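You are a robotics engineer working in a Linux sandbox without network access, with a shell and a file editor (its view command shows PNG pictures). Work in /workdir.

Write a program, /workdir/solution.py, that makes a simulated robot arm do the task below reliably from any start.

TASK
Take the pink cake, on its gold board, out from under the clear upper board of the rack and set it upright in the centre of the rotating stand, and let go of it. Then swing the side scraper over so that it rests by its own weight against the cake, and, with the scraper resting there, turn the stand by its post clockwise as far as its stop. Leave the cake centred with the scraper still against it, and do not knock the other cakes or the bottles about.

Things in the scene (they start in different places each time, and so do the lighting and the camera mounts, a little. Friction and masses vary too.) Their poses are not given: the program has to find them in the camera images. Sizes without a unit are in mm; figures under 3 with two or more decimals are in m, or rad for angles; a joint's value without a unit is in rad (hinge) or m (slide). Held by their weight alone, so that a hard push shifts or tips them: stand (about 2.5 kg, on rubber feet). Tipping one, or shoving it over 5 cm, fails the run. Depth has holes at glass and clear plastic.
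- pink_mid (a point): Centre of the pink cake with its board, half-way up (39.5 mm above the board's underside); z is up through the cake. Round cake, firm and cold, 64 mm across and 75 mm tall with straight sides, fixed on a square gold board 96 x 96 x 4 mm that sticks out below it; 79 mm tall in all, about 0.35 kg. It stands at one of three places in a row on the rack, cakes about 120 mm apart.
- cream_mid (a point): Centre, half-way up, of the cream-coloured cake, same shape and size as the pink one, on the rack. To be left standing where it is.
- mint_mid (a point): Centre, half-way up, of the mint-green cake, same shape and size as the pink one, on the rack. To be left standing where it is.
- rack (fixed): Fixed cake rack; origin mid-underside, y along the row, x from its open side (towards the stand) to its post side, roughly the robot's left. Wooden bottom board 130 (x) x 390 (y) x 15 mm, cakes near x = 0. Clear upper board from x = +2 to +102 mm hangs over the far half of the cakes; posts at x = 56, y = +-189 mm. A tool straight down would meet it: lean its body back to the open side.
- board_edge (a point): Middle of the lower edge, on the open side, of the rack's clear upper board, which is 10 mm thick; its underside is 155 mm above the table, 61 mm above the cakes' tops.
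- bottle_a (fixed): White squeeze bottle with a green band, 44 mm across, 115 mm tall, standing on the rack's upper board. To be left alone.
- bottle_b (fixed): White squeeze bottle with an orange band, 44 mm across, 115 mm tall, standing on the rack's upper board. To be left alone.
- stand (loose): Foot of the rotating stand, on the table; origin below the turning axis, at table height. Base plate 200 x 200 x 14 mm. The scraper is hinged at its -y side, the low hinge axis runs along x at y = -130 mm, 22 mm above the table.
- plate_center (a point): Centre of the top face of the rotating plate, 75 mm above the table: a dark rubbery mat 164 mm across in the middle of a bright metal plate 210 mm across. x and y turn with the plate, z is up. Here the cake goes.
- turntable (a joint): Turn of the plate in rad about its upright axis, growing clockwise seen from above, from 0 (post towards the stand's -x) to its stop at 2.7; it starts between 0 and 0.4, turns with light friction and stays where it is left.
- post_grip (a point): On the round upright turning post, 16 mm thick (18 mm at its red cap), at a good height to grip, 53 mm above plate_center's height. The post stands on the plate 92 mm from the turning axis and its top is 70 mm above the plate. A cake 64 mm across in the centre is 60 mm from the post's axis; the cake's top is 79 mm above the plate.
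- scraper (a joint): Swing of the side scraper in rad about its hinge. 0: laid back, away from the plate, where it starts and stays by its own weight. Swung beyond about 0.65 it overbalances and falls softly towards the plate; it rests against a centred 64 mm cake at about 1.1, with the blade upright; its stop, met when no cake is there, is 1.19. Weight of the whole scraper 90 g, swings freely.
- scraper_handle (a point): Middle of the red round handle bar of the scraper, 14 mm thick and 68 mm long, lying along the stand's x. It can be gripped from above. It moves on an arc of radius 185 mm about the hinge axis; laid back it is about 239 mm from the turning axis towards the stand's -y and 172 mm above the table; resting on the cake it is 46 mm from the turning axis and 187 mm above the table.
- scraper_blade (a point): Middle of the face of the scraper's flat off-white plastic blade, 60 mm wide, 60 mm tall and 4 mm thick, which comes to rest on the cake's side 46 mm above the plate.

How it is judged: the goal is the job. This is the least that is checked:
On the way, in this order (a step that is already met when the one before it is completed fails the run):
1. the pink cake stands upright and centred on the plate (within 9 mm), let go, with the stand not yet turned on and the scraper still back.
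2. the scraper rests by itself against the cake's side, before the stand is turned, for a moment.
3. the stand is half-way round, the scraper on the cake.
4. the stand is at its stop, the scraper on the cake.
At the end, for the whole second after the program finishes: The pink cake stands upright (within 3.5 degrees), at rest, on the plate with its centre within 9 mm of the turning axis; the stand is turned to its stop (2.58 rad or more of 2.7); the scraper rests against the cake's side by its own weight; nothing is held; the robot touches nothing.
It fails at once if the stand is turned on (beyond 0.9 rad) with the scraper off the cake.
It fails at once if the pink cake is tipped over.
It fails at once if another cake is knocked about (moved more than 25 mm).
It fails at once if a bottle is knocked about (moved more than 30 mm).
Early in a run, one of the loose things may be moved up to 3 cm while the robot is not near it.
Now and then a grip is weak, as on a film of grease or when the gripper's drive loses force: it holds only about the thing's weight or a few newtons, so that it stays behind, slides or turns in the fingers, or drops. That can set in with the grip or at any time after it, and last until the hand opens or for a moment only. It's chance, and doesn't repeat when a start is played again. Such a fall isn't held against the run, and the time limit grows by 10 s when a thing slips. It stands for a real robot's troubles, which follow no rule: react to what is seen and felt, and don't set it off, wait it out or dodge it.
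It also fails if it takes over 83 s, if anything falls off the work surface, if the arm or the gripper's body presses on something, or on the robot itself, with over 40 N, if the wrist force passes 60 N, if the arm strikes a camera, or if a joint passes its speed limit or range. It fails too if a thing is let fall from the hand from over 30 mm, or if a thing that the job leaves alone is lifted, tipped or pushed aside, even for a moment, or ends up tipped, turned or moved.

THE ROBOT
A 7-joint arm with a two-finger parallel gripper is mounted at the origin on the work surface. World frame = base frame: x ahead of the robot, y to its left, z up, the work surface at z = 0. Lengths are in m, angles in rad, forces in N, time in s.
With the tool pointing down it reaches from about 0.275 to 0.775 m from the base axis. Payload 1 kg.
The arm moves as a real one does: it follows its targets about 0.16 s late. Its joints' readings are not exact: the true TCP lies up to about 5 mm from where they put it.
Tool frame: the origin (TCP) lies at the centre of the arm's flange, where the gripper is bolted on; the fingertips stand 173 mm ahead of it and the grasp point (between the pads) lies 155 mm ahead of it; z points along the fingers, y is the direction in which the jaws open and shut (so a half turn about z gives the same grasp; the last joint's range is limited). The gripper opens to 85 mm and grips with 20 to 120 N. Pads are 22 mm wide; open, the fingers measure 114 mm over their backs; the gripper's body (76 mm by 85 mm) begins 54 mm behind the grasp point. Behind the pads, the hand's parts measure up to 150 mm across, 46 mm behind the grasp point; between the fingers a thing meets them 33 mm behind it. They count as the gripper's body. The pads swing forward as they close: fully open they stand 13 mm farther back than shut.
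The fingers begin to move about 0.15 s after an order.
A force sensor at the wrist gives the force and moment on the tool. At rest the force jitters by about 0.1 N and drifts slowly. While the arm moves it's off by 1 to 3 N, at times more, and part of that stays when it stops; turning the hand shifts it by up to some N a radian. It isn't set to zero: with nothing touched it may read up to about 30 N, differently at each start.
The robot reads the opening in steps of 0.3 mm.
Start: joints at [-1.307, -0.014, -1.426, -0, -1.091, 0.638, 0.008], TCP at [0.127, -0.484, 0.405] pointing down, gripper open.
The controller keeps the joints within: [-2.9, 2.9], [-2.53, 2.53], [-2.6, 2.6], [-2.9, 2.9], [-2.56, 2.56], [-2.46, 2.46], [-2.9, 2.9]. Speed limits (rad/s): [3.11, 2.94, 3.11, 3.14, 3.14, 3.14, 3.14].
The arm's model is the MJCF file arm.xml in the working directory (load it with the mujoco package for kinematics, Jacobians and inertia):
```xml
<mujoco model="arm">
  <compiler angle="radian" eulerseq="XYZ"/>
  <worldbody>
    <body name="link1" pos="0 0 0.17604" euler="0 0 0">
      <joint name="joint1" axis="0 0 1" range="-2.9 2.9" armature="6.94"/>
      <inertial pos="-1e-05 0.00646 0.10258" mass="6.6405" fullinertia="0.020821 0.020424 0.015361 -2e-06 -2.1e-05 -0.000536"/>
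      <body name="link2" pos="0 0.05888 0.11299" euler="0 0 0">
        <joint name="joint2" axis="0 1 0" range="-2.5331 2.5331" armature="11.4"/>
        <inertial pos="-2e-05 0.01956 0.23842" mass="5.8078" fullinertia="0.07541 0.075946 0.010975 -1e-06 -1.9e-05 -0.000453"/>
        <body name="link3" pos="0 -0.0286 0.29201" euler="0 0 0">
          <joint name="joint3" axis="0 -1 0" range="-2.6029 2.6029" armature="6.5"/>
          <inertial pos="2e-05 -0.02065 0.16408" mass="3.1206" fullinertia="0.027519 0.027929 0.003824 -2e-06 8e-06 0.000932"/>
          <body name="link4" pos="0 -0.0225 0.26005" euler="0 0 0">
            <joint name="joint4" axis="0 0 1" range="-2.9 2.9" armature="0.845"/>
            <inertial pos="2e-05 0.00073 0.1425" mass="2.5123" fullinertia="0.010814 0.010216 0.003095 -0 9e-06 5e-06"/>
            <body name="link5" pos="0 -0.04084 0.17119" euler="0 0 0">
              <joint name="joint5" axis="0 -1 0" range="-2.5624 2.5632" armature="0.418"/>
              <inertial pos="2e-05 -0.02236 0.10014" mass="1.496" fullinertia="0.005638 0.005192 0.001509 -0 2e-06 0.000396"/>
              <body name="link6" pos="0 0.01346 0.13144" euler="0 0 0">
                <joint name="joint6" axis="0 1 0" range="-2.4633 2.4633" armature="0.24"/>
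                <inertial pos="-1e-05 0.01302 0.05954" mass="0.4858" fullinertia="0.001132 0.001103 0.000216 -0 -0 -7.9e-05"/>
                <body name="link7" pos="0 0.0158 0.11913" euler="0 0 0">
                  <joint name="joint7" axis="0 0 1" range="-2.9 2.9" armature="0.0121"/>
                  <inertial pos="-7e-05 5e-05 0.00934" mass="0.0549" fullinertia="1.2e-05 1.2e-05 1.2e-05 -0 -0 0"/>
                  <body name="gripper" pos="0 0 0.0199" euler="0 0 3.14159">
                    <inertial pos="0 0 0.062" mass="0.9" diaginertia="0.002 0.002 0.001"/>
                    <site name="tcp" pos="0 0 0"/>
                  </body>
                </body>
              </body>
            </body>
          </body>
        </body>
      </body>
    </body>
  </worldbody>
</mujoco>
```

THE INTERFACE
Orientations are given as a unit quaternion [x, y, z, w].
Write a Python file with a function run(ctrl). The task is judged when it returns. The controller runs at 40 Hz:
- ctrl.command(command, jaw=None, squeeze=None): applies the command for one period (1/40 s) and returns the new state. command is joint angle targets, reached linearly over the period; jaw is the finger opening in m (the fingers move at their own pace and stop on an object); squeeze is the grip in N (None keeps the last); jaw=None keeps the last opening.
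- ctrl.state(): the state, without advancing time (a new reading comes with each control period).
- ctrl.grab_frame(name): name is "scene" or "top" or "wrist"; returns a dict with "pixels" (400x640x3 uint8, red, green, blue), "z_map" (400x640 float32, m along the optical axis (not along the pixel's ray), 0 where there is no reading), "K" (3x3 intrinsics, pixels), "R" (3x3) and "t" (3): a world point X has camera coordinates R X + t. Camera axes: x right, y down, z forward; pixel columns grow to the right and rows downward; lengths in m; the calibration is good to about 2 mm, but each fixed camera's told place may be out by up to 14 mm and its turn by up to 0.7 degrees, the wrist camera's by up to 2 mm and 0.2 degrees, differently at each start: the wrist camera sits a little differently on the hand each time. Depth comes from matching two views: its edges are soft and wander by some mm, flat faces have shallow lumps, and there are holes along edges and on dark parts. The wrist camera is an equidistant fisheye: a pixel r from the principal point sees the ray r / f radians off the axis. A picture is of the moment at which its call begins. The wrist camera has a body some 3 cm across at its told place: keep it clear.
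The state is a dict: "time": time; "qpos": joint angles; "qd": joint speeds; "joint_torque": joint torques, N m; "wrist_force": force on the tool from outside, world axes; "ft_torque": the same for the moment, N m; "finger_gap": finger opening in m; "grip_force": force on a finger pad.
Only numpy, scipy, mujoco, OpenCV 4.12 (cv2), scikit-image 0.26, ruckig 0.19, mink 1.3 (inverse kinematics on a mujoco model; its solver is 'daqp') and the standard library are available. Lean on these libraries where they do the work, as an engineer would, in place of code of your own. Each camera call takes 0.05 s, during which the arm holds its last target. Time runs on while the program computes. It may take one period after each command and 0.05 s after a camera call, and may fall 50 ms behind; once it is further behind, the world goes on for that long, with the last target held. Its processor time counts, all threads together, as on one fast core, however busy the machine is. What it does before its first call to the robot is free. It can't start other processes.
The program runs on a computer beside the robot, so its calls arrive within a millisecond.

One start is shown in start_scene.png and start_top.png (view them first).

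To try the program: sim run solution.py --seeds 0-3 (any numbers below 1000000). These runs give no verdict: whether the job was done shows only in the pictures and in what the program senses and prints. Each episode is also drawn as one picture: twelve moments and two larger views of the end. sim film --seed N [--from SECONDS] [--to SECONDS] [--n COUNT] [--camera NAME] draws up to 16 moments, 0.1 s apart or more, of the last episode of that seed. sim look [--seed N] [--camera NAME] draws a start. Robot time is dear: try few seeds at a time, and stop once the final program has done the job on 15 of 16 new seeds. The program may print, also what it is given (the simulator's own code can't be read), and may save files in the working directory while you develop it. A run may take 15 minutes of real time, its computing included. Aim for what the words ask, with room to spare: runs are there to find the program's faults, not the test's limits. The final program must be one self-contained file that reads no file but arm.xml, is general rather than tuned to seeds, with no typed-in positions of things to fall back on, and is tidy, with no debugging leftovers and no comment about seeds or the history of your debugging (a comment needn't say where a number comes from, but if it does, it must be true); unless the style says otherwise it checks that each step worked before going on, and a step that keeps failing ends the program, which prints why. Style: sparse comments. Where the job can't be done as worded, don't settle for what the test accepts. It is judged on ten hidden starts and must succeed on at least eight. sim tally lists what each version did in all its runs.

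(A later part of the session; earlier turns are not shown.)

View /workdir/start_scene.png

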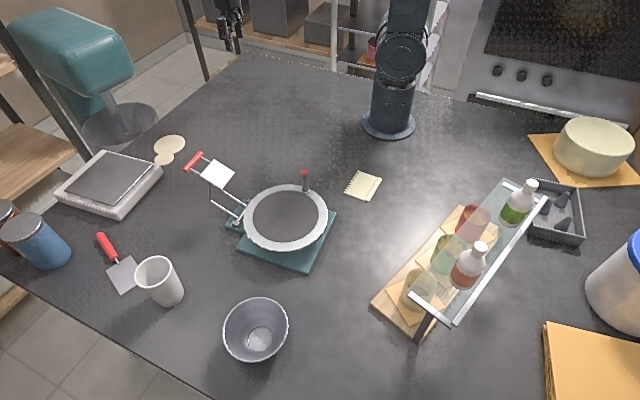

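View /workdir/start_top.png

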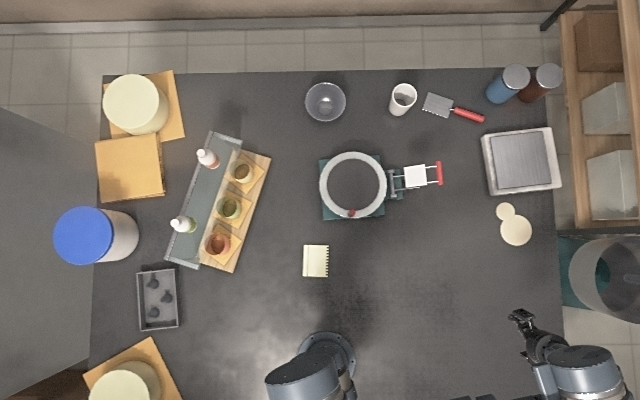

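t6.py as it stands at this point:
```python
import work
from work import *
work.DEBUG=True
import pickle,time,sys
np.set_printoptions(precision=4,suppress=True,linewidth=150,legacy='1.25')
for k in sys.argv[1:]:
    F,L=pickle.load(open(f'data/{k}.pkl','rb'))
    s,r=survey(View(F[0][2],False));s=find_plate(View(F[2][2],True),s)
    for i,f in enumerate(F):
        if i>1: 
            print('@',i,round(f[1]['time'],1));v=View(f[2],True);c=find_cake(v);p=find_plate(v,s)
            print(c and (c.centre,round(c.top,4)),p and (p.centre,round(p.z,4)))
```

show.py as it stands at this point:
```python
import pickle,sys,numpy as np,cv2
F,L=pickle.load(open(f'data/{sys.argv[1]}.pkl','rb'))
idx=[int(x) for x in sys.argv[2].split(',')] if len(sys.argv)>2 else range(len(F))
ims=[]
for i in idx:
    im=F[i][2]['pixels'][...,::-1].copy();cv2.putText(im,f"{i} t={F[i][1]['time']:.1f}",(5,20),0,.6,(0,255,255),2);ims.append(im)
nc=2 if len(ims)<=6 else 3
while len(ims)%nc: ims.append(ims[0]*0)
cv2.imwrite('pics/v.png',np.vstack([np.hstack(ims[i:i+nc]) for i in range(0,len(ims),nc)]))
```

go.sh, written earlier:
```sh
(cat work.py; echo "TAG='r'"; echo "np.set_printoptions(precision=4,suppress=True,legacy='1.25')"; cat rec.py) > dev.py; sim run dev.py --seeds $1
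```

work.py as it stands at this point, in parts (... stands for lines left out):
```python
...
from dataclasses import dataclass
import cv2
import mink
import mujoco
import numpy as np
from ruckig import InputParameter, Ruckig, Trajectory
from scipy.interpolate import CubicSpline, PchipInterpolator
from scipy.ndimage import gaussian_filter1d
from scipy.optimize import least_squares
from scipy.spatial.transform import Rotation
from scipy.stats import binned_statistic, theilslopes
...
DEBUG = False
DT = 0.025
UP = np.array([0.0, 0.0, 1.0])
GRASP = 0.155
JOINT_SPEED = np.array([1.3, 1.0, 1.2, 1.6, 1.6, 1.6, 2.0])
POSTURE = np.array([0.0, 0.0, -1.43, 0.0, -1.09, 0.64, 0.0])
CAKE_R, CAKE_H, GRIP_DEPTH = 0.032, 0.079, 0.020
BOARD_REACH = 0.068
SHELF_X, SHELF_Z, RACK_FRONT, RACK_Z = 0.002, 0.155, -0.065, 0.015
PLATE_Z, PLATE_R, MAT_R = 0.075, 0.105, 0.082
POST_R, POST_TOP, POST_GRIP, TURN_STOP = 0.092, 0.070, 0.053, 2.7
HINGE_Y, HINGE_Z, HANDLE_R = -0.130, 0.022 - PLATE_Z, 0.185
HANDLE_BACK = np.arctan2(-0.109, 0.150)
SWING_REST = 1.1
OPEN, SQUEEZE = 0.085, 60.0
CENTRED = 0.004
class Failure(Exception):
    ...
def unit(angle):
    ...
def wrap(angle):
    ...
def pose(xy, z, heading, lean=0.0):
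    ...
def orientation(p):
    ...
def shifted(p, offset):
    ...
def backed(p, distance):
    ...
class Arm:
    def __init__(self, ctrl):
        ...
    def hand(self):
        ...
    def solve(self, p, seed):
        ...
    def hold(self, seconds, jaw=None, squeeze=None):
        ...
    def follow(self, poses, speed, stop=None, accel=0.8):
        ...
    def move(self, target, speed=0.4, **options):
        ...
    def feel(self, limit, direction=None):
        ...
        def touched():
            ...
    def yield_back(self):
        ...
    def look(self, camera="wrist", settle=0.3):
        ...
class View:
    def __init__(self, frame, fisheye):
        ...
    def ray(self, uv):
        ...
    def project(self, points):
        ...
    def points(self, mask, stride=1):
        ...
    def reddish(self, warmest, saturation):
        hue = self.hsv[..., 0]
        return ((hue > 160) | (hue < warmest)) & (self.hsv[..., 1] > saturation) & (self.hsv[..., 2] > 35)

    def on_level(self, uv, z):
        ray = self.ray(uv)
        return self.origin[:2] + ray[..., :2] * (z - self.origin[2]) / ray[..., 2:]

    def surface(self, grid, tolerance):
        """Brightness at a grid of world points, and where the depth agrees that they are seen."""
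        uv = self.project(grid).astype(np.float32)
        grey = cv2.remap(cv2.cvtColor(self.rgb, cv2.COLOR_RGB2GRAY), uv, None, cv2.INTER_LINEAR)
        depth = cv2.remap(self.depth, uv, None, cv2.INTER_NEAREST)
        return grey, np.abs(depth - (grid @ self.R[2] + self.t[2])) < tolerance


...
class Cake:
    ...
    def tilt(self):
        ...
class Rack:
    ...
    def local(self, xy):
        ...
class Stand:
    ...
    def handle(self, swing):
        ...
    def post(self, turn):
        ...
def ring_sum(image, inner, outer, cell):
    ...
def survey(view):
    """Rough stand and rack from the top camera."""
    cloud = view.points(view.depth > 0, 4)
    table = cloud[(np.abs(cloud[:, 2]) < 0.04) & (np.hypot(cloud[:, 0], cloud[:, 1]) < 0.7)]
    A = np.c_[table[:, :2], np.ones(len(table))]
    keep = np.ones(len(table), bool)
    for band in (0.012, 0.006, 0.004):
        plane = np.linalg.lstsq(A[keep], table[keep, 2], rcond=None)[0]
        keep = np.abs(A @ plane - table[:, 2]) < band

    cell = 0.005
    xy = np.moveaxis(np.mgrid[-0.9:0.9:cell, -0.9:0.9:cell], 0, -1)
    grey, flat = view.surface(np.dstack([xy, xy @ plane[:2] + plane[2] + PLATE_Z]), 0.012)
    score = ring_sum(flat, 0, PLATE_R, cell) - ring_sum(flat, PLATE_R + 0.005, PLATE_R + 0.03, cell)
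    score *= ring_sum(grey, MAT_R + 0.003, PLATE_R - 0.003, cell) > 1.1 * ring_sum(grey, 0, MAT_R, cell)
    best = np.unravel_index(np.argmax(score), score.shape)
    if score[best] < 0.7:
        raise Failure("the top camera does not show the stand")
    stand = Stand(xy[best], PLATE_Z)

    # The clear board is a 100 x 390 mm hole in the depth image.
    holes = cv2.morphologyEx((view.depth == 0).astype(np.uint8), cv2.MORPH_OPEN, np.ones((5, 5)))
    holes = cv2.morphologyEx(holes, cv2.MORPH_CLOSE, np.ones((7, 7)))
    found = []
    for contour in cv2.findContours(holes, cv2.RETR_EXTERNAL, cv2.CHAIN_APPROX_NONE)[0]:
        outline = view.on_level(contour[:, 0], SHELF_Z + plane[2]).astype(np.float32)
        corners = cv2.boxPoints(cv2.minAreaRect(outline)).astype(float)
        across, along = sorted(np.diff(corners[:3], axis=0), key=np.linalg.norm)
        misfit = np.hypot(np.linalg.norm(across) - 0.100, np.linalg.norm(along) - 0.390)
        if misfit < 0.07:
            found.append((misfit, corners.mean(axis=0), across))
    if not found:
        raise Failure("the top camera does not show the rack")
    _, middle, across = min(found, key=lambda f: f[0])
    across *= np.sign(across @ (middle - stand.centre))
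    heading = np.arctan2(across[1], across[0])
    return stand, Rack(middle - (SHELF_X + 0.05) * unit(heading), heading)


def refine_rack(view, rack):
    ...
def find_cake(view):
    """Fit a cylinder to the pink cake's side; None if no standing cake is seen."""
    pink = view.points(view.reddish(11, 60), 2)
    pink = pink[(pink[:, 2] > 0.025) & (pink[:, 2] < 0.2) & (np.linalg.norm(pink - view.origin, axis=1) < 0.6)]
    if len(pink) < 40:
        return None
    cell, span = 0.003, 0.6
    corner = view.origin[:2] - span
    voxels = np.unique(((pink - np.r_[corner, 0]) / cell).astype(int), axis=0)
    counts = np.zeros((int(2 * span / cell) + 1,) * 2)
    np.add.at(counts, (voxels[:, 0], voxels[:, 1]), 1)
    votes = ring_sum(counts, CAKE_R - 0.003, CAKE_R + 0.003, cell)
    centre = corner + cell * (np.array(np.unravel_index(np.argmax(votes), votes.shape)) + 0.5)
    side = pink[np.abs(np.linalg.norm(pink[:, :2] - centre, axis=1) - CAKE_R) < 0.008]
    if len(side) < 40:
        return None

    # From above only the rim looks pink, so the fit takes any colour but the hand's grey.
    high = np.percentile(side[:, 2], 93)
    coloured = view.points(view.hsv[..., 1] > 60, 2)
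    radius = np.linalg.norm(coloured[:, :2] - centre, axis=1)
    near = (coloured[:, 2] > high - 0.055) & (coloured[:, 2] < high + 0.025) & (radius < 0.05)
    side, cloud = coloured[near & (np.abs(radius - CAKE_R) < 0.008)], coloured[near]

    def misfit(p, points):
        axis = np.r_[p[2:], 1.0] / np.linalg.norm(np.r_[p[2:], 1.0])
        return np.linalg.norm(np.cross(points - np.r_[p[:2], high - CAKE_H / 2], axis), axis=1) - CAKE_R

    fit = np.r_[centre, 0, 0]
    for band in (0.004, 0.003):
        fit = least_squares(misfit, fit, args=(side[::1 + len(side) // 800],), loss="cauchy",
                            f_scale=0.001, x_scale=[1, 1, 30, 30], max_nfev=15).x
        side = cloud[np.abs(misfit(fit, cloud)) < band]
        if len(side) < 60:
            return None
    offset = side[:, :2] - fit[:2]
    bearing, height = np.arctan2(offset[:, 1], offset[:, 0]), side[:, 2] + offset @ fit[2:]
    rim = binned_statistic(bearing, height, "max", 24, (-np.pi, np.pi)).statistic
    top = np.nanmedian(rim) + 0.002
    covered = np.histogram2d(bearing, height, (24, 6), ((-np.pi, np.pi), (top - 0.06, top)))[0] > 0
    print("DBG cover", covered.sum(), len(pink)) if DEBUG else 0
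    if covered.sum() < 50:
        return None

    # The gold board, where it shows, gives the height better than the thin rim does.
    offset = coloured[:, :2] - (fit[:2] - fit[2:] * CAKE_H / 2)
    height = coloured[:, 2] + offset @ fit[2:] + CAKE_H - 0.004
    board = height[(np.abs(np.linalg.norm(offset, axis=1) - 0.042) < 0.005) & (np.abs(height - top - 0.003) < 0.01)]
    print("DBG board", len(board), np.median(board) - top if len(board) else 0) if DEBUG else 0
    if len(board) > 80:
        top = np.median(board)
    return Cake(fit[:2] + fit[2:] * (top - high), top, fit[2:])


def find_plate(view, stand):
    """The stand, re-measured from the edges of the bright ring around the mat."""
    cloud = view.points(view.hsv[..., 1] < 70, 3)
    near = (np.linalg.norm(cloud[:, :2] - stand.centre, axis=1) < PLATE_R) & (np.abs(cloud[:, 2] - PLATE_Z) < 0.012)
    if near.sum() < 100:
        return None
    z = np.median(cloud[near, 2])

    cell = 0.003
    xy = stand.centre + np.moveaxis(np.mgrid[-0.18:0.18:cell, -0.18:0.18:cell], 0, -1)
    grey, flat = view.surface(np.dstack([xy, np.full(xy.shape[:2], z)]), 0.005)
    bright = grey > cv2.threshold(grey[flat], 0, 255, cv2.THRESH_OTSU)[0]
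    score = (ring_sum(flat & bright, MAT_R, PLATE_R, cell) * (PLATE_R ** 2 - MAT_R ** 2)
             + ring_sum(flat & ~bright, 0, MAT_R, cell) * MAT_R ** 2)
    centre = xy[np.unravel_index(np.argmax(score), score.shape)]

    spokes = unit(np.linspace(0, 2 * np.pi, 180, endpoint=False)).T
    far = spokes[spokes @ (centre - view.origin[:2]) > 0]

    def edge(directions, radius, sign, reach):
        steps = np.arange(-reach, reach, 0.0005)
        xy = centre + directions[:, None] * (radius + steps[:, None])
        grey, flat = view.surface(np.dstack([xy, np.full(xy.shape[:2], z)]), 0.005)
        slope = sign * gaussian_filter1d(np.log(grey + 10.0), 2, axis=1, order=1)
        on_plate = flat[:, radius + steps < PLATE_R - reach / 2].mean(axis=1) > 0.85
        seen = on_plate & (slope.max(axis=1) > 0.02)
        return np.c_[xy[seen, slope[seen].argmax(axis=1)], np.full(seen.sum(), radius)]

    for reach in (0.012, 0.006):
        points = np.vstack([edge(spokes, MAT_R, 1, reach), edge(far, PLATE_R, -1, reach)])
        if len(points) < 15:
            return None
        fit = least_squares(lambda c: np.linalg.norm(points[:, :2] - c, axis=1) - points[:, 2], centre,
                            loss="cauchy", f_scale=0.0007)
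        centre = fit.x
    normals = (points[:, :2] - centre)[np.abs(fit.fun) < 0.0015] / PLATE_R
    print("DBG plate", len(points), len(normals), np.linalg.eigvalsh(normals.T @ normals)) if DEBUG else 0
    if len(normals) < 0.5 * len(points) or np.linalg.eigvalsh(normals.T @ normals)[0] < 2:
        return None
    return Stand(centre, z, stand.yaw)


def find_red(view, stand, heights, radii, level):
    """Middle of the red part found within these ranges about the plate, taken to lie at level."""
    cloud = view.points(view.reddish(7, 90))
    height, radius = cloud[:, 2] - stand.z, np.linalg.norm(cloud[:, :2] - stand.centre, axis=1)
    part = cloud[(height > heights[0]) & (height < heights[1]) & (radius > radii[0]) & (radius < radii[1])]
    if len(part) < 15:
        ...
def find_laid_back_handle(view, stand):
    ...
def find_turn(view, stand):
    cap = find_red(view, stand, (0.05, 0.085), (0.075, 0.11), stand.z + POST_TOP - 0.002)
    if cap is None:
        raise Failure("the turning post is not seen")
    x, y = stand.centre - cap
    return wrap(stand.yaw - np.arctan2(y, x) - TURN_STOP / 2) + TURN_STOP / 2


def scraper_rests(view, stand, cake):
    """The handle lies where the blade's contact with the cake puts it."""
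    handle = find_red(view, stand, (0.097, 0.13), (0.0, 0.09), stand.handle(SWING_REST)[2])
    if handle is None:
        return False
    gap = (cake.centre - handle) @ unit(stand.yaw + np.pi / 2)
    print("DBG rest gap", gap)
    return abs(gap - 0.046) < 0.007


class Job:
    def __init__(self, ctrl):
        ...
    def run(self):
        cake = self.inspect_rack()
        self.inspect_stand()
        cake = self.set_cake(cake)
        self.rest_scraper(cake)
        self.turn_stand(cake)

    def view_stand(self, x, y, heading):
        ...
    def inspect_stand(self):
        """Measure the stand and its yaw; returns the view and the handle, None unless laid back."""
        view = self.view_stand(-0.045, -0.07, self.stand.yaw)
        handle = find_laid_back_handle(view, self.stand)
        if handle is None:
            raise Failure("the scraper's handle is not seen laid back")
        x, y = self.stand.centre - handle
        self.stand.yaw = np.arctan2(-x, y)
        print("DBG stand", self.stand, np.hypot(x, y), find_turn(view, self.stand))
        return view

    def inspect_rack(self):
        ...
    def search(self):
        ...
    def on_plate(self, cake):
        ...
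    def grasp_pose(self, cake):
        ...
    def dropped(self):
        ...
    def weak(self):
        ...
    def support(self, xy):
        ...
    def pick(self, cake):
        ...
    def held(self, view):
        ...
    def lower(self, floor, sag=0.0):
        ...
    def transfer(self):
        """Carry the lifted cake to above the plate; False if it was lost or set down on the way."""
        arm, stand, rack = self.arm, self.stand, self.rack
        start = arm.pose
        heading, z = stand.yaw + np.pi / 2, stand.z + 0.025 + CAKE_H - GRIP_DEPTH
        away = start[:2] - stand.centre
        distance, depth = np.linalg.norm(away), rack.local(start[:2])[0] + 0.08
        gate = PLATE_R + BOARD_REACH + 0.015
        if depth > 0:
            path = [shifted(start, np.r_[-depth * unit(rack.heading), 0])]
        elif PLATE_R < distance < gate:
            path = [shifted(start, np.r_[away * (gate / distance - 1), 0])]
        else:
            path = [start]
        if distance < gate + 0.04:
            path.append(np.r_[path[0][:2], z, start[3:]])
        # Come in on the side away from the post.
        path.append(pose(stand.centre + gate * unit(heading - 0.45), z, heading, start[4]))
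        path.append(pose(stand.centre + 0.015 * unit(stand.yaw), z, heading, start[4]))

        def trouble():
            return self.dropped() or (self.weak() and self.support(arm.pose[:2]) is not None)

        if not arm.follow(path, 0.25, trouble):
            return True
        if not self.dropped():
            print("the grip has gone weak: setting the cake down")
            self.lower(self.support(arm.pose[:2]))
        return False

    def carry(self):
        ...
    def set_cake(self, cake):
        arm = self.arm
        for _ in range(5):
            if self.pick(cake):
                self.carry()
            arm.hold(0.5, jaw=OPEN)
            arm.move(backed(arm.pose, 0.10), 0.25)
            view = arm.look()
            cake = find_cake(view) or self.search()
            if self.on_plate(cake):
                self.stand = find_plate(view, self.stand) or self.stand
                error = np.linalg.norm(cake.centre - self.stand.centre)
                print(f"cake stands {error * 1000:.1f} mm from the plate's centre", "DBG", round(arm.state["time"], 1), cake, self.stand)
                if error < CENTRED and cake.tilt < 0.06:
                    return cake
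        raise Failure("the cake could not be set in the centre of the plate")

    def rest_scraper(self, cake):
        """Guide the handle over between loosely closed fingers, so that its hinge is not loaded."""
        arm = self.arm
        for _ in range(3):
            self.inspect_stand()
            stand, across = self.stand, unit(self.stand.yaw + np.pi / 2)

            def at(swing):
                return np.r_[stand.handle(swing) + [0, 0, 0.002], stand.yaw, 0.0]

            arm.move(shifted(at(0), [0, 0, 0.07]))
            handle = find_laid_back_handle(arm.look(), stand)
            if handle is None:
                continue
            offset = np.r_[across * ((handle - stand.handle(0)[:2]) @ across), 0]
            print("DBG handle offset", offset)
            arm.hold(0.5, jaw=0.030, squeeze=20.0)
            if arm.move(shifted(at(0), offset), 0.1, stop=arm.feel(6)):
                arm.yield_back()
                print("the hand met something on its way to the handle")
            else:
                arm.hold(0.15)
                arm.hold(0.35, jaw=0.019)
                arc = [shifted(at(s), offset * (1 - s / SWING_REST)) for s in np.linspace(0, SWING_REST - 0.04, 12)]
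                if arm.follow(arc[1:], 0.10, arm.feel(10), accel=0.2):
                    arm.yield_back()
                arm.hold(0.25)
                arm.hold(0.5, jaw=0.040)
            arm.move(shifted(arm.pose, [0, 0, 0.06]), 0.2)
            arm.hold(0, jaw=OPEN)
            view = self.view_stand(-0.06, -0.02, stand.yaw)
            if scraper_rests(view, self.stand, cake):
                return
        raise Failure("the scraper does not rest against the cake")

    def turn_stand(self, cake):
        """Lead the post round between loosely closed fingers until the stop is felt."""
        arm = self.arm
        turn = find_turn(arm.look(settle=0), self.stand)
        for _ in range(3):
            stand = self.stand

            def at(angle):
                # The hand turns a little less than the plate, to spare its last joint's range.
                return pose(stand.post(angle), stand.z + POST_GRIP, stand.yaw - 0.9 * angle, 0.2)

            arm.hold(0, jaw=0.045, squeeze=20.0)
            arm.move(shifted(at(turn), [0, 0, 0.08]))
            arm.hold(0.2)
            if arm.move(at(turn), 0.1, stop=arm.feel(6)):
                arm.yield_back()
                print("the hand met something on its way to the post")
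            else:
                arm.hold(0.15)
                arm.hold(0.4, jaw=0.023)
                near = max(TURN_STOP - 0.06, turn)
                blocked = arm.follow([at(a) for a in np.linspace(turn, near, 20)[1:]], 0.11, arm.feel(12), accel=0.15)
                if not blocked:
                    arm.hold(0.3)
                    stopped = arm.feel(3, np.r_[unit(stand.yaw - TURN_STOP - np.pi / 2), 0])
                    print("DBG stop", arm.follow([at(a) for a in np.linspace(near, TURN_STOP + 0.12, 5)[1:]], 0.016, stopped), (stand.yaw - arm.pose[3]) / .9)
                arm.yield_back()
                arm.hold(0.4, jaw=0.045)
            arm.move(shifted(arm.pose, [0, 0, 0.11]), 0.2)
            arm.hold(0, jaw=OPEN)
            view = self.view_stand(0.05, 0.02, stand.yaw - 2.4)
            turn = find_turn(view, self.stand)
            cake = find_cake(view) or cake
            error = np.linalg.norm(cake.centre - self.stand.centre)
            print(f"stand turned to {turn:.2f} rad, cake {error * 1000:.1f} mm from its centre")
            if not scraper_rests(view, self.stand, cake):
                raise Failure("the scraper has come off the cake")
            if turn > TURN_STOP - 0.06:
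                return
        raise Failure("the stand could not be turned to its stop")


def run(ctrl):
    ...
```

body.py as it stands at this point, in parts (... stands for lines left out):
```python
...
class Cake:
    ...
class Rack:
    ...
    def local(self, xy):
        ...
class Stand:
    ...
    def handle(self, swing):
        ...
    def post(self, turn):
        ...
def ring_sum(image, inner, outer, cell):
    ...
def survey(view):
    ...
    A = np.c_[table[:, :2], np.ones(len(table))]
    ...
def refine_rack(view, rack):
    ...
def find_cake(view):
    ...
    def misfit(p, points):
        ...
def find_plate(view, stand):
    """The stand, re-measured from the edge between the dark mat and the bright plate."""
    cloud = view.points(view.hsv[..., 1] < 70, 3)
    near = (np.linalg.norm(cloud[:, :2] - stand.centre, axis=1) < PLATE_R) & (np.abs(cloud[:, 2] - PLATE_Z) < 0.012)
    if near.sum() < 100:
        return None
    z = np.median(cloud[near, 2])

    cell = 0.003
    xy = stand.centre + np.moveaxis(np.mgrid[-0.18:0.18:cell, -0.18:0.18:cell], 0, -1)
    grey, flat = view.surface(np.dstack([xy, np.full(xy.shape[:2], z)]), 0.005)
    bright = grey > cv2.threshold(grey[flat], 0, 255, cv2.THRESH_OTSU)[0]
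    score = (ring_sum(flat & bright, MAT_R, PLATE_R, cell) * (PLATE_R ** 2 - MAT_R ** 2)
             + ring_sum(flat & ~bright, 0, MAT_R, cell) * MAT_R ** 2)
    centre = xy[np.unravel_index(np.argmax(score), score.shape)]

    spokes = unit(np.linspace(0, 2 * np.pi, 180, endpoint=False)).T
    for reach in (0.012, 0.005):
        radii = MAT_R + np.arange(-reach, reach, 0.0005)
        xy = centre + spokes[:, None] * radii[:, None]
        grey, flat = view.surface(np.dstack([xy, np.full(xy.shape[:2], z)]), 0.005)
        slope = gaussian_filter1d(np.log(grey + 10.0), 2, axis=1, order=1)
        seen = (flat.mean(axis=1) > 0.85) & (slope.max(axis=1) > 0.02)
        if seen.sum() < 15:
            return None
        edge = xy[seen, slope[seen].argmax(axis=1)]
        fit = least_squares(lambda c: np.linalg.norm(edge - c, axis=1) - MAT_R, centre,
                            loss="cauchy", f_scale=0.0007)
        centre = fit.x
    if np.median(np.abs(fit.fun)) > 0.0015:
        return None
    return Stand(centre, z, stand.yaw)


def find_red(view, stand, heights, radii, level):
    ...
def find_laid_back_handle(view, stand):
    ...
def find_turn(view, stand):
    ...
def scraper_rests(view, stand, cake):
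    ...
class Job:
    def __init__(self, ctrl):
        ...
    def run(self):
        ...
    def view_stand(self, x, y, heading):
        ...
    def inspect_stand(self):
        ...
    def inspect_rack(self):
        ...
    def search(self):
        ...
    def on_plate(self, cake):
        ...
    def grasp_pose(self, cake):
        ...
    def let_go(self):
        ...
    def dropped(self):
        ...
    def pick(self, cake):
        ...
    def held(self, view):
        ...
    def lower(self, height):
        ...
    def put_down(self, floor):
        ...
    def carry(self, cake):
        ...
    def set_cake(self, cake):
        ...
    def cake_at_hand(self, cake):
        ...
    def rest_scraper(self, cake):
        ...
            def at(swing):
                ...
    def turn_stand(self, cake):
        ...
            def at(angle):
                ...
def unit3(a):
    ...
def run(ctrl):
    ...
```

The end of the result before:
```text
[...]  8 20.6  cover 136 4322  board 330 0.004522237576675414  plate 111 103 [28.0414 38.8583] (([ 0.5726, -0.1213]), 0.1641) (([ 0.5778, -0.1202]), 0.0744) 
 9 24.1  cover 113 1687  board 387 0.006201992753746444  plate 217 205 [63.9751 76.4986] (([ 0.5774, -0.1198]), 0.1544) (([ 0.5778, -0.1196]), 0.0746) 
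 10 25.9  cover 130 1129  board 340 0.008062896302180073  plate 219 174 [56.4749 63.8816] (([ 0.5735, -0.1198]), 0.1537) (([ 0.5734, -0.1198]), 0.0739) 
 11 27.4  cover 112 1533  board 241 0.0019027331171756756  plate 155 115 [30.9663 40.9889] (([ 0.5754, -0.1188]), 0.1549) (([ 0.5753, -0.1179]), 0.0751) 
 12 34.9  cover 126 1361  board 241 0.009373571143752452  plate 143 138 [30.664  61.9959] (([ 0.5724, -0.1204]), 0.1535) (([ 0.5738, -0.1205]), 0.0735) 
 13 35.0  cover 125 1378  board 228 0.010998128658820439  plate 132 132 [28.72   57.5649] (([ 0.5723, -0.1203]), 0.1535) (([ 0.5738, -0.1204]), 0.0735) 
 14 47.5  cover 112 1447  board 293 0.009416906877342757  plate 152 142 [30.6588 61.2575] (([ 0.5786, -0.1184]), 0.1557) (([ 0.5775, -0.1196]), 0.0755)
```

```bash
cd /workdir; python - <<'E'
s=open('work.py').read()
def rep(a,b):
    global s
    assert a in s,a
    s=s.replace(a,b)
rep("np.abs(height - top - 0.003) < 0.01","np.abs(height - top - 0.005) < 0.012")
rep('''    def surface(self, grid, tolerance):
        """Brightness at a grid of world points, and where the depth agrees that they are seen."""''','''    def surface(self, grid):
        """Brightness at a grid of world points, and how far behind them the depth reading lies."""''')
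rep("return grey, np.abs(depth - (grid @ self.R[2] + self.t[2])) < tolerance","return grey, np.where(depth > 0, depth - (grid @ self.R[2] + self.t[2]), -np.inf)")
rep('''    grey, flat = view.surface(np.dstack([xy, xy @ plane[:2] + plane[2] + PLATE_Z]), 0.012)
''','''    grey, behind = view.surface(np.dstack([xy, xy @ plane[:2] + plane[2] + PLATE_Z]))
    flat = np.abs(behind) < 0.012
''')
rep('''    grey, flat = view.surface(np.dstack([xy, np.full(xy.shape[:2], z)]), 0.005)
    bright''','''    grey, behind = view.surface(np.dstack([xy, np.full(xy.shape[:2], z)]))
    flat = np.abs(behind) < 0.005
    bright''')
rep('''             + ring_sum(flat & ~bright, 0, MAT_R, cell) * MAT_R ** 2)''','''             + ring_sum(flat & ~bright, 0, MAT_R, cell) * MAT_R ** 2
             + ring_sum(flat * 1.0 - (behind > 0.02), 0, PLATE_R, cell) * PLATE_R ** 2)''')
rep('''        grey, flat = view.surface(np.dstack([xy, np.full(xy.shape[:2], z)]), 0.005)
''','''        grey, behind = view.surface(np.dstack([xy, np.full(xy.shape[:2], z)]))
''')
rep("on_plate = flat[:, radius + steps < PLATE_R - reach / 2].mean(axis=1) > 0.85","on_plate = (np.abs(behind[:, radius + steps < PLATE_R - reach / 2]) < 0.005).mean(axis=1) > 0.85")
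open('work.py','w').write(s)
E
python t6.py r0 r1 r2 | paste -sd' ' | sed 's/@/\n/g; s/DBG//g; s/array//g' | grep -E '^ (5|6|10) '; python show.py r1 5,10
cat > t7.py <<'E'
from work import *
import pickle
F,L=pickle.load(open('data/r1.pkl','rb'));v=View(F[10][2],True)
P=v.points(v.reddish(11,60),2);P=P[(P[:,2]>.025)&(P[:,2]<.2)]
for name,c in (('cake',[.5635,-.153]),):
    r=np.linalg.norm(P[:,:2]-c,axis=1);print(len(P),(r<.04).sum(),np.percentile(P[r<.04,2],[5,50,93]))
m=v.depth>0;Q=v.points(m);h=v.hsv[m];s=(abs(np.linalg.norm(Q[:,:2]-[.5635,-.153],axis=1)-.032)<.004)&(Q[:,2]>.09);print(np.percentile((h[s].astype(int)+[90,0,0])%[180,256,256]-[90,0,0],[5,25,50,75,95],axis=0))
E
python t7.py
```

View /workdir/pics/v.png

```text
 5 13.0  cover 117 2924  board 47 2.2188386001403826e-05 (([ 0.5515, -0.1017]), 0.1797) None 
 6 16.5  cover 139 1395  board 508 0.0016428639093201136  plate 128 127 [21.5586 68.5663] (([ 0.5328, -0.1036]), 0.1547) (([ 0.5394, -0.1031]), 0.0749) 
 10 25.6  cover 131 758  board 340 0.006964621124999987  plate 233 232 [79.4131 81.7068] (([ 0.5351, -0.1031]), 0.1533) (([ 0.5348, -0.1029]), 0.0732) 
 5 13.1  cover 116 2529  board 39 0.0011348657307736487 (([ 0.5772, -0.1491]), 0.1819) None 
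 6 16.6  cover 138 1280  board 502 0.0025173067626889645  plate 117 97 [18.5607 45.2464] (([ 0.5616, -0.1538]), 0.1562) (([ 0.5668, -0.1551]), 0.0764) 
 10 25.4  cover 48 852  plate 230 217 [67.5214 77.435 ] None (([ 0.5635, -0.153 ]), 0.0749) 
 5 13.2  cover 120 3981  board 55 0.00013997351661249047  plate 26 26 [10.7499 15.2439] (([ 0.5902, -0.1209]), 0.1811) (([ 0.5787, -0.1197]), 0.0737) 
 6 16.7  cover 133 1405  board 520 0.002379853827883305  plate 128 100 [21.0535 48.407 ] (([ 0.572 , -0.1206]), 0.1552) (([ 0.5781, -0.1194]), 0.0753) 
 10 25.9  cover 130 1129  board 346 0.008074999506676617  plate 219 174 [56.4749 63.8816] (([ 0.5735, -0.1198]), 0.1537) (([ 0.5734, -0.1198]), 0.0739) 
911 233 [0.0948079  0.13086747 0.14463024]
[[  9.  26.  17.]
 [ 10.  51.  28.]
 [ 11. 114. 155.]
 [ 15. 122. 162.]
 [ 20. 127. 179.]]
```

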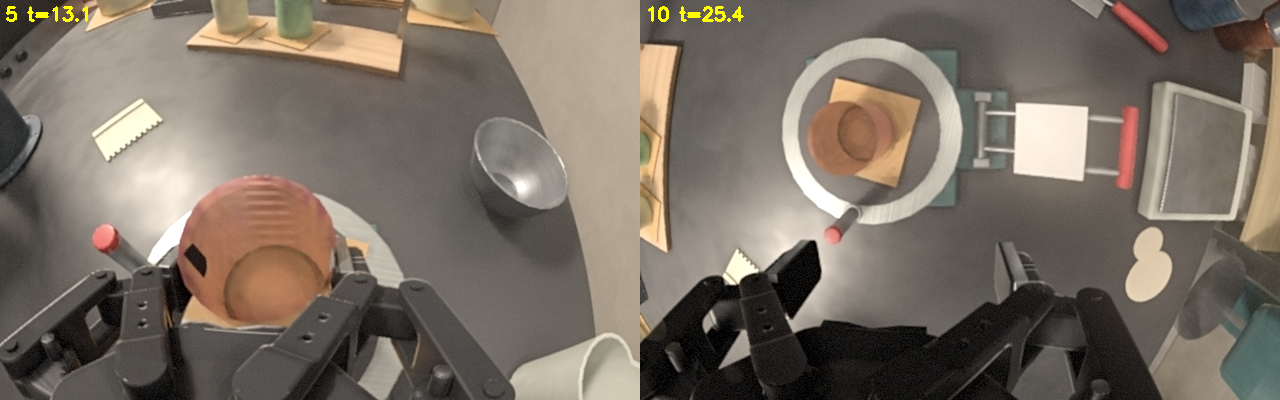

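```bash
cd /workdir; cat > t7.py <<'E'
from work import *
import pickle
for k,cs in (('r0',dict(p=[.503,.2886],c=[.628,.236],m=[.405,.329])),('r1',dict(p=[.6166,.3026],c=[.372,.335],m=[.49,.32])),('r2',dict(p=[.485,.287],c=[.385,.325],m=[.61,.245]))):
  F,L=pickle.load(open(f'data/{k}.pkl','rb'))
  for i in (1,3):
    v=View(F[i][2],True)
    m=(v.depth>0)&(v.hsv[...,1]>60);Q=v.points(m);h=v.hsv[m]
    for n,c in cs.items():
      s=(np.linalg.norm(Q[:,:2]-c,axis=1)<.05)&(Q[:,2]>.03)&(Q[:,2]<.1)
      if s.sum(): print(k,i,n,s.sum(),np.percentile((h[s,0].astype(int)+90)%180-90,[1,5,25,50,75,95]))
E
python t7.py
```

```text
r0 1 p 3453 [ 2.  3.  5.  8. 12. 14.]
r0 1 c 3286 [17. 18. 18. 19. 20. 22.]
r0 1 m 3165 [17. 19. 20. 27. 36. 43.]
r0 3 p 6828 [ 0.  2.  5.  8. 12. 13.]
r0 3 c 6224 [17. 18. 18. 19. 21. 23.]
r0 3 m 5780 [17. 19. 21. 30. 39. 50.]
r1 1 p 3635 [ 1.  1.  3.  6. 10. 12.]
r1 1 c 3456 [17. 17. 18. 19. 20. 22.]
r1 1 m 3272 [18. 19. 21. 24. 26. 31.]
r1 3 p 6522 [ 3.  4.  7.  9. 11. 12.]
r1 3 c 3764 [17. 18. 20. 21. 22. 23.]
r1 3 m 5397 [18. 19. 20. 27. 34. 49.]
r2 1 p 3448 [ 0.  2.  5.  9. 12. 14.]
r2 1 c 3326 [16. 17. 18. 19. 20. 22.]
r2 1 m 3301 [18. 19. 20. 25. 34. 43.]
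r2 3 p 6334 [ 1.  3.  6. 10. 12. 14.]
r2 3 c 6039 [17. 17. 18. 18. 20. 23.]
r2 3 m 6005 [18. 19. 20. 26. 34. 46.]
```

```bash
cd /workdir; python - <<'E'
s=open('work.py').read()
def rep(a,b):
    global s
    assert a in s,a
    s=s.replace(a,b)
def between(a,b,new):
    global s
    i=s.index(a);j=s.index(b,i);s=s[:i]+new+s[j:]
rep("reddish(11, 60)","reddish(13, 60)")
rep("if covered.sum() < 50:","if covered.sum() < 50 or np.sum(np.abs(misfit(fit, pink)) < 0.003) < 0.25 * len(side):")
between("    far = spokes[","    return Stand(centre, z",'''    for reach in (0.012, 0.006):
        xy = centre + spokes[:, None] * (MAT_R + np.arange(-reach, reach, 0.0005)[:, None])
        grey, behind = view.surface(np.dstack([xy, np.full(xy.shape[:2], z)]))
        slope = gaussian_filter1d(np.log(grey + 10.0), 2, axis=1, order=1)
        seen = ((np.abs(behind) < 0.005).mean(axis=1) > 0.85) & (slope.max(axis=1) > 0.02)
        if seen.sum() < 20:
            return None
        edge = xy[seen, slope[seen].argmax(axis=1)]
        fit = least_squares(lambda c: np.linalg.norm(edge - c, axis=1) - MAT_R, centre,
                            loss="cauchy", f_scale=0.0007)
        centre = fit.x
    print("DBG plate", seen.sum(), np.median(np.abs(fit.fun))) if DEBUG else 0
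    if np.median(np.abs(fit.fun)) > 0.0015:
        return None
''')
rep("from the edges of the bright ring around the mat","from the edge between the dark mat and the bright plate")
rep('''        # Come in on the side away from the post.
''','''        # Come in on the side away from the post and stop past the centre, where the mat's edge shows.
''')
rep("stand.centre + 0.015 * unit(stand.yaw), z","stand.centre + 0.01 * unit(stand.yaw) - 0.035 * unit(heading), z")
rep('''            if scraper_rests(view, self.stand, cake):
                return
''','''            if scraper_rests(view, self.stand):
                return view
''')
between("def scraper_rests","class Job",'''def scraper_rests(view, stand):
    """The handle lies where the blade's contact with the cake puts it."""
    cake = find_cake(view)
    handle = find_red(view, stand, (0.097, 0.13), (0.0, 0.09), stand.handle(SWING_REST)[2])
    if handle is None:
        return False
    gap = ((cake or stand).centre - handle) @ unit(stand.yaw + np.pi / 2)
    print("DBG rest gap", gap, cake is not None)
    return abs(gap - 0.046) < 0.007


''')
rep('''        cake = self.set_cake(cake)
        self.rest_scraper(cake)
        self.turn_stand(cake)
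''','''        self.set_cake(cake)
        self.turn_stand(self.rest_scraper())
''')
rep("def rest_scraper(self, cake)","def rest_scraper(self)")
rep("def turn_stand(self, cake)","def turn_stand(self, view)")
rep("find_turn(arm.look(settle=0), self.stand)","find_turn(view, self.stand)")
rep('''            cake = find_cake(view) or cake
            error = np.linalg.norm(cake.centre - self.stand.centre)
''','''            cake = find_cake(view) or self.search()
            error = np.linalg.norm(cake.centre - self.stand.centre)
''')
rep("if not scraper_rests(view, self.stand, cake):","if not scraper_rests(view, self.stand):")
rep('''cake.tilt < 0.06:
                    return cake''','''cake.tilt < 0.06:
                    return''')
open('work.py','w').write(s)
E
sh go.sh 3-6
```

```text
seed 3: ran (48.68 s, 0.06 s of it while the program computed)
  peaks (forces smoothed over 0.04 s; joint_speed as a share of its limit): {'wrist_N': 13.59, 'joint_speed': 0.5}
  printed:
    DBG rack Rack(origin=array([0.4805, 0.2731]), heading=1.3489797051886436) Rack(origin=array([0.4831, 0.2846]), heading=1.347562549009518)
    DBG stand Stand(centre=array([ 0.5636, -0.1368]), z=0.0756282579304306, yaw=-0.1434510492314175) 0.23860297960590224 0.2799067613148565
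    DBG pick 7.8 Cake(centre=array([0.3604, 0.3129]), top=0.09541719418719859, slope=array([ 0.0084, -0.005 ])) [0.0005 0.1259] [0.3606 0.3128 0.0754 1.3476 0.95  ]
    DBG grip 0.062444 65.63195586204529
    DBG held 10.3 [0.0011 0.    ] -0.0008034265232362003 [0.0036 0.0025] 65.70608854293823
    DBG held 14.0 [0.0011 0.0001] -0.000490491897186085 [0.0039 0.0019] 65.70274114608765
    DBG hover plate None Stand(centre=array([ 0.5636, -0.1368]), z=0.0756282579304306, yaw=-0.1434510492314175)
    DBG lowered True 0.0018031241838376844
    cake stands 5.4 mm from the plate's centre DBG 17.6 Cake(centre=array([ 0.5621, -0.1363]), top=0.15673311099101178, slope=array([-0.0042, -0.0045])) Stand(centre=array([ 0.5675, -0.1363]), z=0.07720508586627976, yaw=-0.1434510492314175)
    DBG pick 18.7 Cake(centre=array([ 0.5617, -0.1362]), top=0.15617648742056017, slope=array([0.0077, 0.0008])) [-0.393  -0.1698] [ 0.5618 -0.1362  0.1362  1.4273  0.7   ]
    DBG grip 0.062712 63.94462823867798
    DBG held 21.2 [0.0011 0.0003] 0.0018179706260779693 [ 0.0056 -0.0024] 65.9352958202362
    DBG hover plate Stand(centre=array([ 0.5666, -0.1367]), z=0.07594546440722229, yaw=-0.1434510492314175) Stand(centre=array([ 0.5675, -0.1363]), z=0.07720508586627976, yaw=-0.1434510492314175)
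    DBG lowered True 0.0015391962132751402
    cake stands 0.6 mm from the plate's centre DBG 24.5 Cake(centre=array([ 0.5667, -0.1364]), top=0.15613442228395247, slope=array([0.0158, 0.0064])) Stand(centre=array([ 0.5669, -0.1358]), z=0.07649703395989957, yaw=-0.1434510492314175)
    DBG stand Stand(centre=array([ 0.5638, -0.1365]), z=0.07500879727523338, yaw=-0.14404001235394592) 0.23913018143953854 0.28864177218955867
    DBG handle offset [0.0001 0.0006 0.    ]
    DBG rest gap 0.04583723429462851 True
    DBG stop True 2.7714630517136407
    stand turned to 2.70 rad, cake 0.9 mm from its centre
    DBG rest gap 0.045766085775968614 True
    done
    record 3 t 47.325
seed 4: ran (54.37 s, 0.07 s of it while the program computed)
  peaks (forces smoothed over 0.04 s; joint_speed as a share of its limit): {'wrist_N': 10.65, 'joint_speed': 0.49}
  printed:
    DBG rack Rack(origin=array([0.5166, 0.2982]), heading=1.2075358716499909) Rack(origin=array([0.518 , 0.3018]), heading=1.2250430468581934)
    DBG stand Stand(centre=array([ 0.5565, -0.1345]), z=0.07289637195378554, yaw=-0.0459634848256029) 0.23942857845164886 0.09332298935854455
    DBG pick 7.6 Cake(centre=array([0.6347, 0.2601]), top=0.09431572638571656, slope=array([0.0022, 0.0009])) [ 0.0004 -0.1239] [0.6348 0.2602 0.0743 1.225  0.9   ]
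    DBG grip 0.062444 65.50734400749207
    DBG held 10.1 [ 0.0006 -0.0013] 0.006426848800496196 [ 0.0006 -0.0062] 32.56941854953766
    the cake is not held firmly: gripping it anew
    DBG lowered False -0.0037482309877434894
    DBG pick 14.2 Cake(centre=array([0.6348, 0.2605]), top=0.09438095819418682, slope=array([ 0.0058, -0.0058])) [ 0.0007 -0.1239] [0.6349 0.2604 0.0744 1.225  0.95  ]
    DBG grip 0.062444 65.46024441719055
    DBG held 16.7 [ 0.0011 -0.0001] -0.00018236768098862932 [0.0002 0.0005] 65.70242643356323
    DBG held 19.5 [0.001  0.0002] -0.0005884401453685462 [ 0.004  -0.0004] 65.71810483932495
    DBG hover plate None Stand(centre=array([ 0.5565, -0.1345]), z=0.07289637195378554, yaw=-0.0459634848256029)
    DBG lowered True 0.003957880762746946
    cake stands 5.5 mm from the plate's centre DBG 23.0 Cake(centre=array([ 0.555 , -0.1346]), top=0.15549514684662044, slope=array([ 0.0029, -0.0001])) Stand(centre=array([ 0.5601, -0.1328]), z=0.07599854674288956, yaw=-0.0459634848256029)
    DBG pick 24.1 Cake(centre=array([ 0.5547, -0.1349]), top=0.15448027116698237, slope=array([-0.0006, -0.0007])) [-0.3984 -0.1825] [ 0.5547 -0.1349  0.1345  1.5248  0.7   ]
    DBG grip 0.062712 65.53705930709839
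    DBG held 26.7 [0.001  0.0011] -0.0032078748239029176 [ 0.0073 -0.0472] 65.95317006111145
    DBG hover plate Stand(centre=array([ 0.5596, -0.1328]), z=0.07420648804313804, yaw=-0.0459634848256029) Stand(centre=array([ 0.5601, -0.1328]), z=0.07599854674288956, yaw=-0.0459634848256029)
    DBG lowered True 0.005068280770319872
    cake stands 2.3 mm from the plate's centre DBG 29.9 Cake(centre=array([ 0.561 , -0.1344]), top=0.15434317287549507, slope=array([-0.0034,  0.0061])) Stand(centre=array([ 0.5598, -0.1325]), z=0.07482520778260066, yaw=-0.0459634848256029)
    DBG stand Stand(centre=array([ 0.5568, -0.1343]), z=0.07232235774688484, yaw=-0.049357430804164146) 0.2402504006974463 0.0839603563889808
    DBG handle offset [0.     0.0003 0.    ]
    DBG rest gap 0.047981581140824583 True
    DBG stop True 2.77391158189118
    stand turned to 2.70 rad, cake 2.2 mm from its centre
    DBG rest gap 0.046015810799265214 True
    done
    record 4 t 53.0
seed 5: ran (41.57 s, 0.09 s of it while the program computed)
  peaks (forces smoothed over 0.04 s; joint_speed as a share of its limit): {'wrist_N': 20.12, 'joint_speed': 0.44}
  printed:
    DBG rack Rack(origin=array([0.5166, 0.3093]), heading=1.261172864823197) Rack(origin=array([0.5183, 0.3144]), heading=1.2710622536934135)
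    DBG stand Stand(centre=array([ 0.5337, -0.1384]), z=0.07455683740728852, yaw=0.10249928771944088) 0.2372441065382059 0.011779853724654066
    DBG pick 7.7 Cake(centre=array([0.5108, 0.3136]), top=0.09588374119091925, slope=array([ 0.0158, -0.0088])) [-0.003   0.0069] [0.5111 0.3134 0.0759 1.2711 0.9   ]
    DBG grip 0.062444 65.50771236419678
    DBG held 10.2 [ 0.0014 -0.0002] 0.00014570570689791118 [ 0.0068 -0.0104] 65.69397211074829
    DBG held 13.3 [0.0014 0.0004] 0.00037312923493129646 [ 0.0076 -0.0105] 65.68885445594788
    DBG hover plate Stand(centre=array([ 0.5349, -0.1347]), z=0.0768551237288162, yaw=0.10249928771944088) Stand(centre=array([ 0.5337, -0.1384]), z=0.07455683740728852, yaw=0.10249928771944088)
    DBG lowered True 0.001119093536768312
    cake stands 1.9 mm from the plate's centre DBG 17.0 Cake(centre=array([ 0.5337, -0.1352]), top=0.15735616396791216, slope=array([ 0.0139, -0.0047])) Stand(centre=array([ 0.5356, -0.1354]), z=0.07763211651704474, yaw=0.10249928771944088)
    DBG stand Stand(centre=array([ 0.5333, -0.1363]), z=0.07376685914725883, yaw=0.10543093359937467) 0.23894668081613457 -0.005790206156875977
    DBG handle offset [-0.      0.0002  0.    ]
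    DBG rest gap 0.04697488517648226 True
    DBG stop True 2.7469777499382624
    stand turned to 2.70 rad, cake 2.6 mm from its centre
    DBG rest gap 0.04523051568036561 True
    done
    record 5 t 40.175
seed 6: ran (48.46 s, 0.06 s of it while the program computed)
  peaks (forces smoothed over 0.04 s; joint_speed as a share of its limit): {'wrist_N': 18.47, 'joint_speed': 0.49}
  printed:
    DBG rack Rack(origin=array([0.4956, 0.282 ]), heading=1.301194823042309) Rack(origin=array([0.4978, 0.2901]), heading=1.2929722806682402)
    DBG stand Stand(centre=array([ 0.5635, -0.161 ]), z=0.07768706233590597, yaw=-0.10848431185250727) 0.23739321027961258 0.18128208211904195
    DBG pick 7.8 Cake(centre=array([0.5033, 0.2906]), top=0.09744463972344622, slope=array([ 0.0168, -0.0087])) [ 0.002  -0.0051] [0.5036 0.2905 0.0774 1.293  1.    ]
    DBG grip 0.062176 65.93136548995972
    DBG held 10.3 [0.0017 0.0002] 0.0012564363449059646 [0.0055 0.0038] 65.99952578544617
    DBG held 13.6 [0.0017 0.0005] 0.0013655898736577854 [0.0043 0.0054] 66.00104212760925
    DBG hover plate None Stand(centre=array([ 0.5635, -0.161 ]), z=0.07768706233590597, yaw=-0.10848431185250727)
    DBG lowered True 0.0004919840986391255
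    cake stands 7.1 mm from the plate's centre DBG 17.2 Cake(centre=array([ 0.5619, -0.1617]), top=0.15814809570446012, slope=array([ 0.0124, -0.0051])) Stand(centre=array([ 0.5689, -0.1613]), z=0.07851043257198727, yaw=-0.10848431185250727)
    DBG pick 18.4 Cake(centre=array([ 0.5617, -0.1612]), top=0.15789446379020572, slope=array([ 0.0069, -0.0028])) [-0.4165 -0.1852] [ 0.5618 -0.1613  0.1379  1.4623  0.7   ]
    DBG grip 0.062444 65.25989055633545
    DBG held 20.9 [0.0018 0.0007] 0.0005277156441527986 [ 0.0064 -0.0026] 65.76410293579102
    DBG hover plate Stand(centre=array([ 0.5675, -0.1607]), z=0.07698234194472617, yaw=-0.10848431185250727) Stand(centre=array([ 0.5689, -0.1613]), z=0.07851043257198727, yaw=-0.10848431185250727)
    DBG lowered True 0.0019229832418839465
    cake stands 1.2 mm from the plate's centre DBG 24.2 Cake(centre=array([ 0.5676, -0.1608]), top=0.1578530897346513, slope=array([ 0.0133, -0.0008])) Stand(centre=array([ 0.5684, -0.16  ]), z=0.077958548743922, yaw=-0.10848431185250727)
    DBG stand Stand(centre=array([ 0.5636, -0.1607]), z=0.07694720698811491, yaw=-0.11127331321233858) 0.23836988428355615 0.16474854728377442
    DBG handle offset [0.0001 0.0012 0.    ]
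    DBG rest gap 0.04567348174224424 True
    DBG stop True 2.766565991358566
    stand turned to 2.70 rad, cake 0.6 mm from its centre
    DBG rest gap 0.045677128461719715 True
    done
    record 19001 t 47.1
seed 3 drawn, picture: /workdir/pics/film_17_3.png
seed 4 drawn, picture: /workdir/pics/film_17_4.png
seed 5 drawn, picture: /workdir/pics/film_17_5.png
seed 6 drawn, picture: /workdir/pics/film_17_6.png
4 run
```

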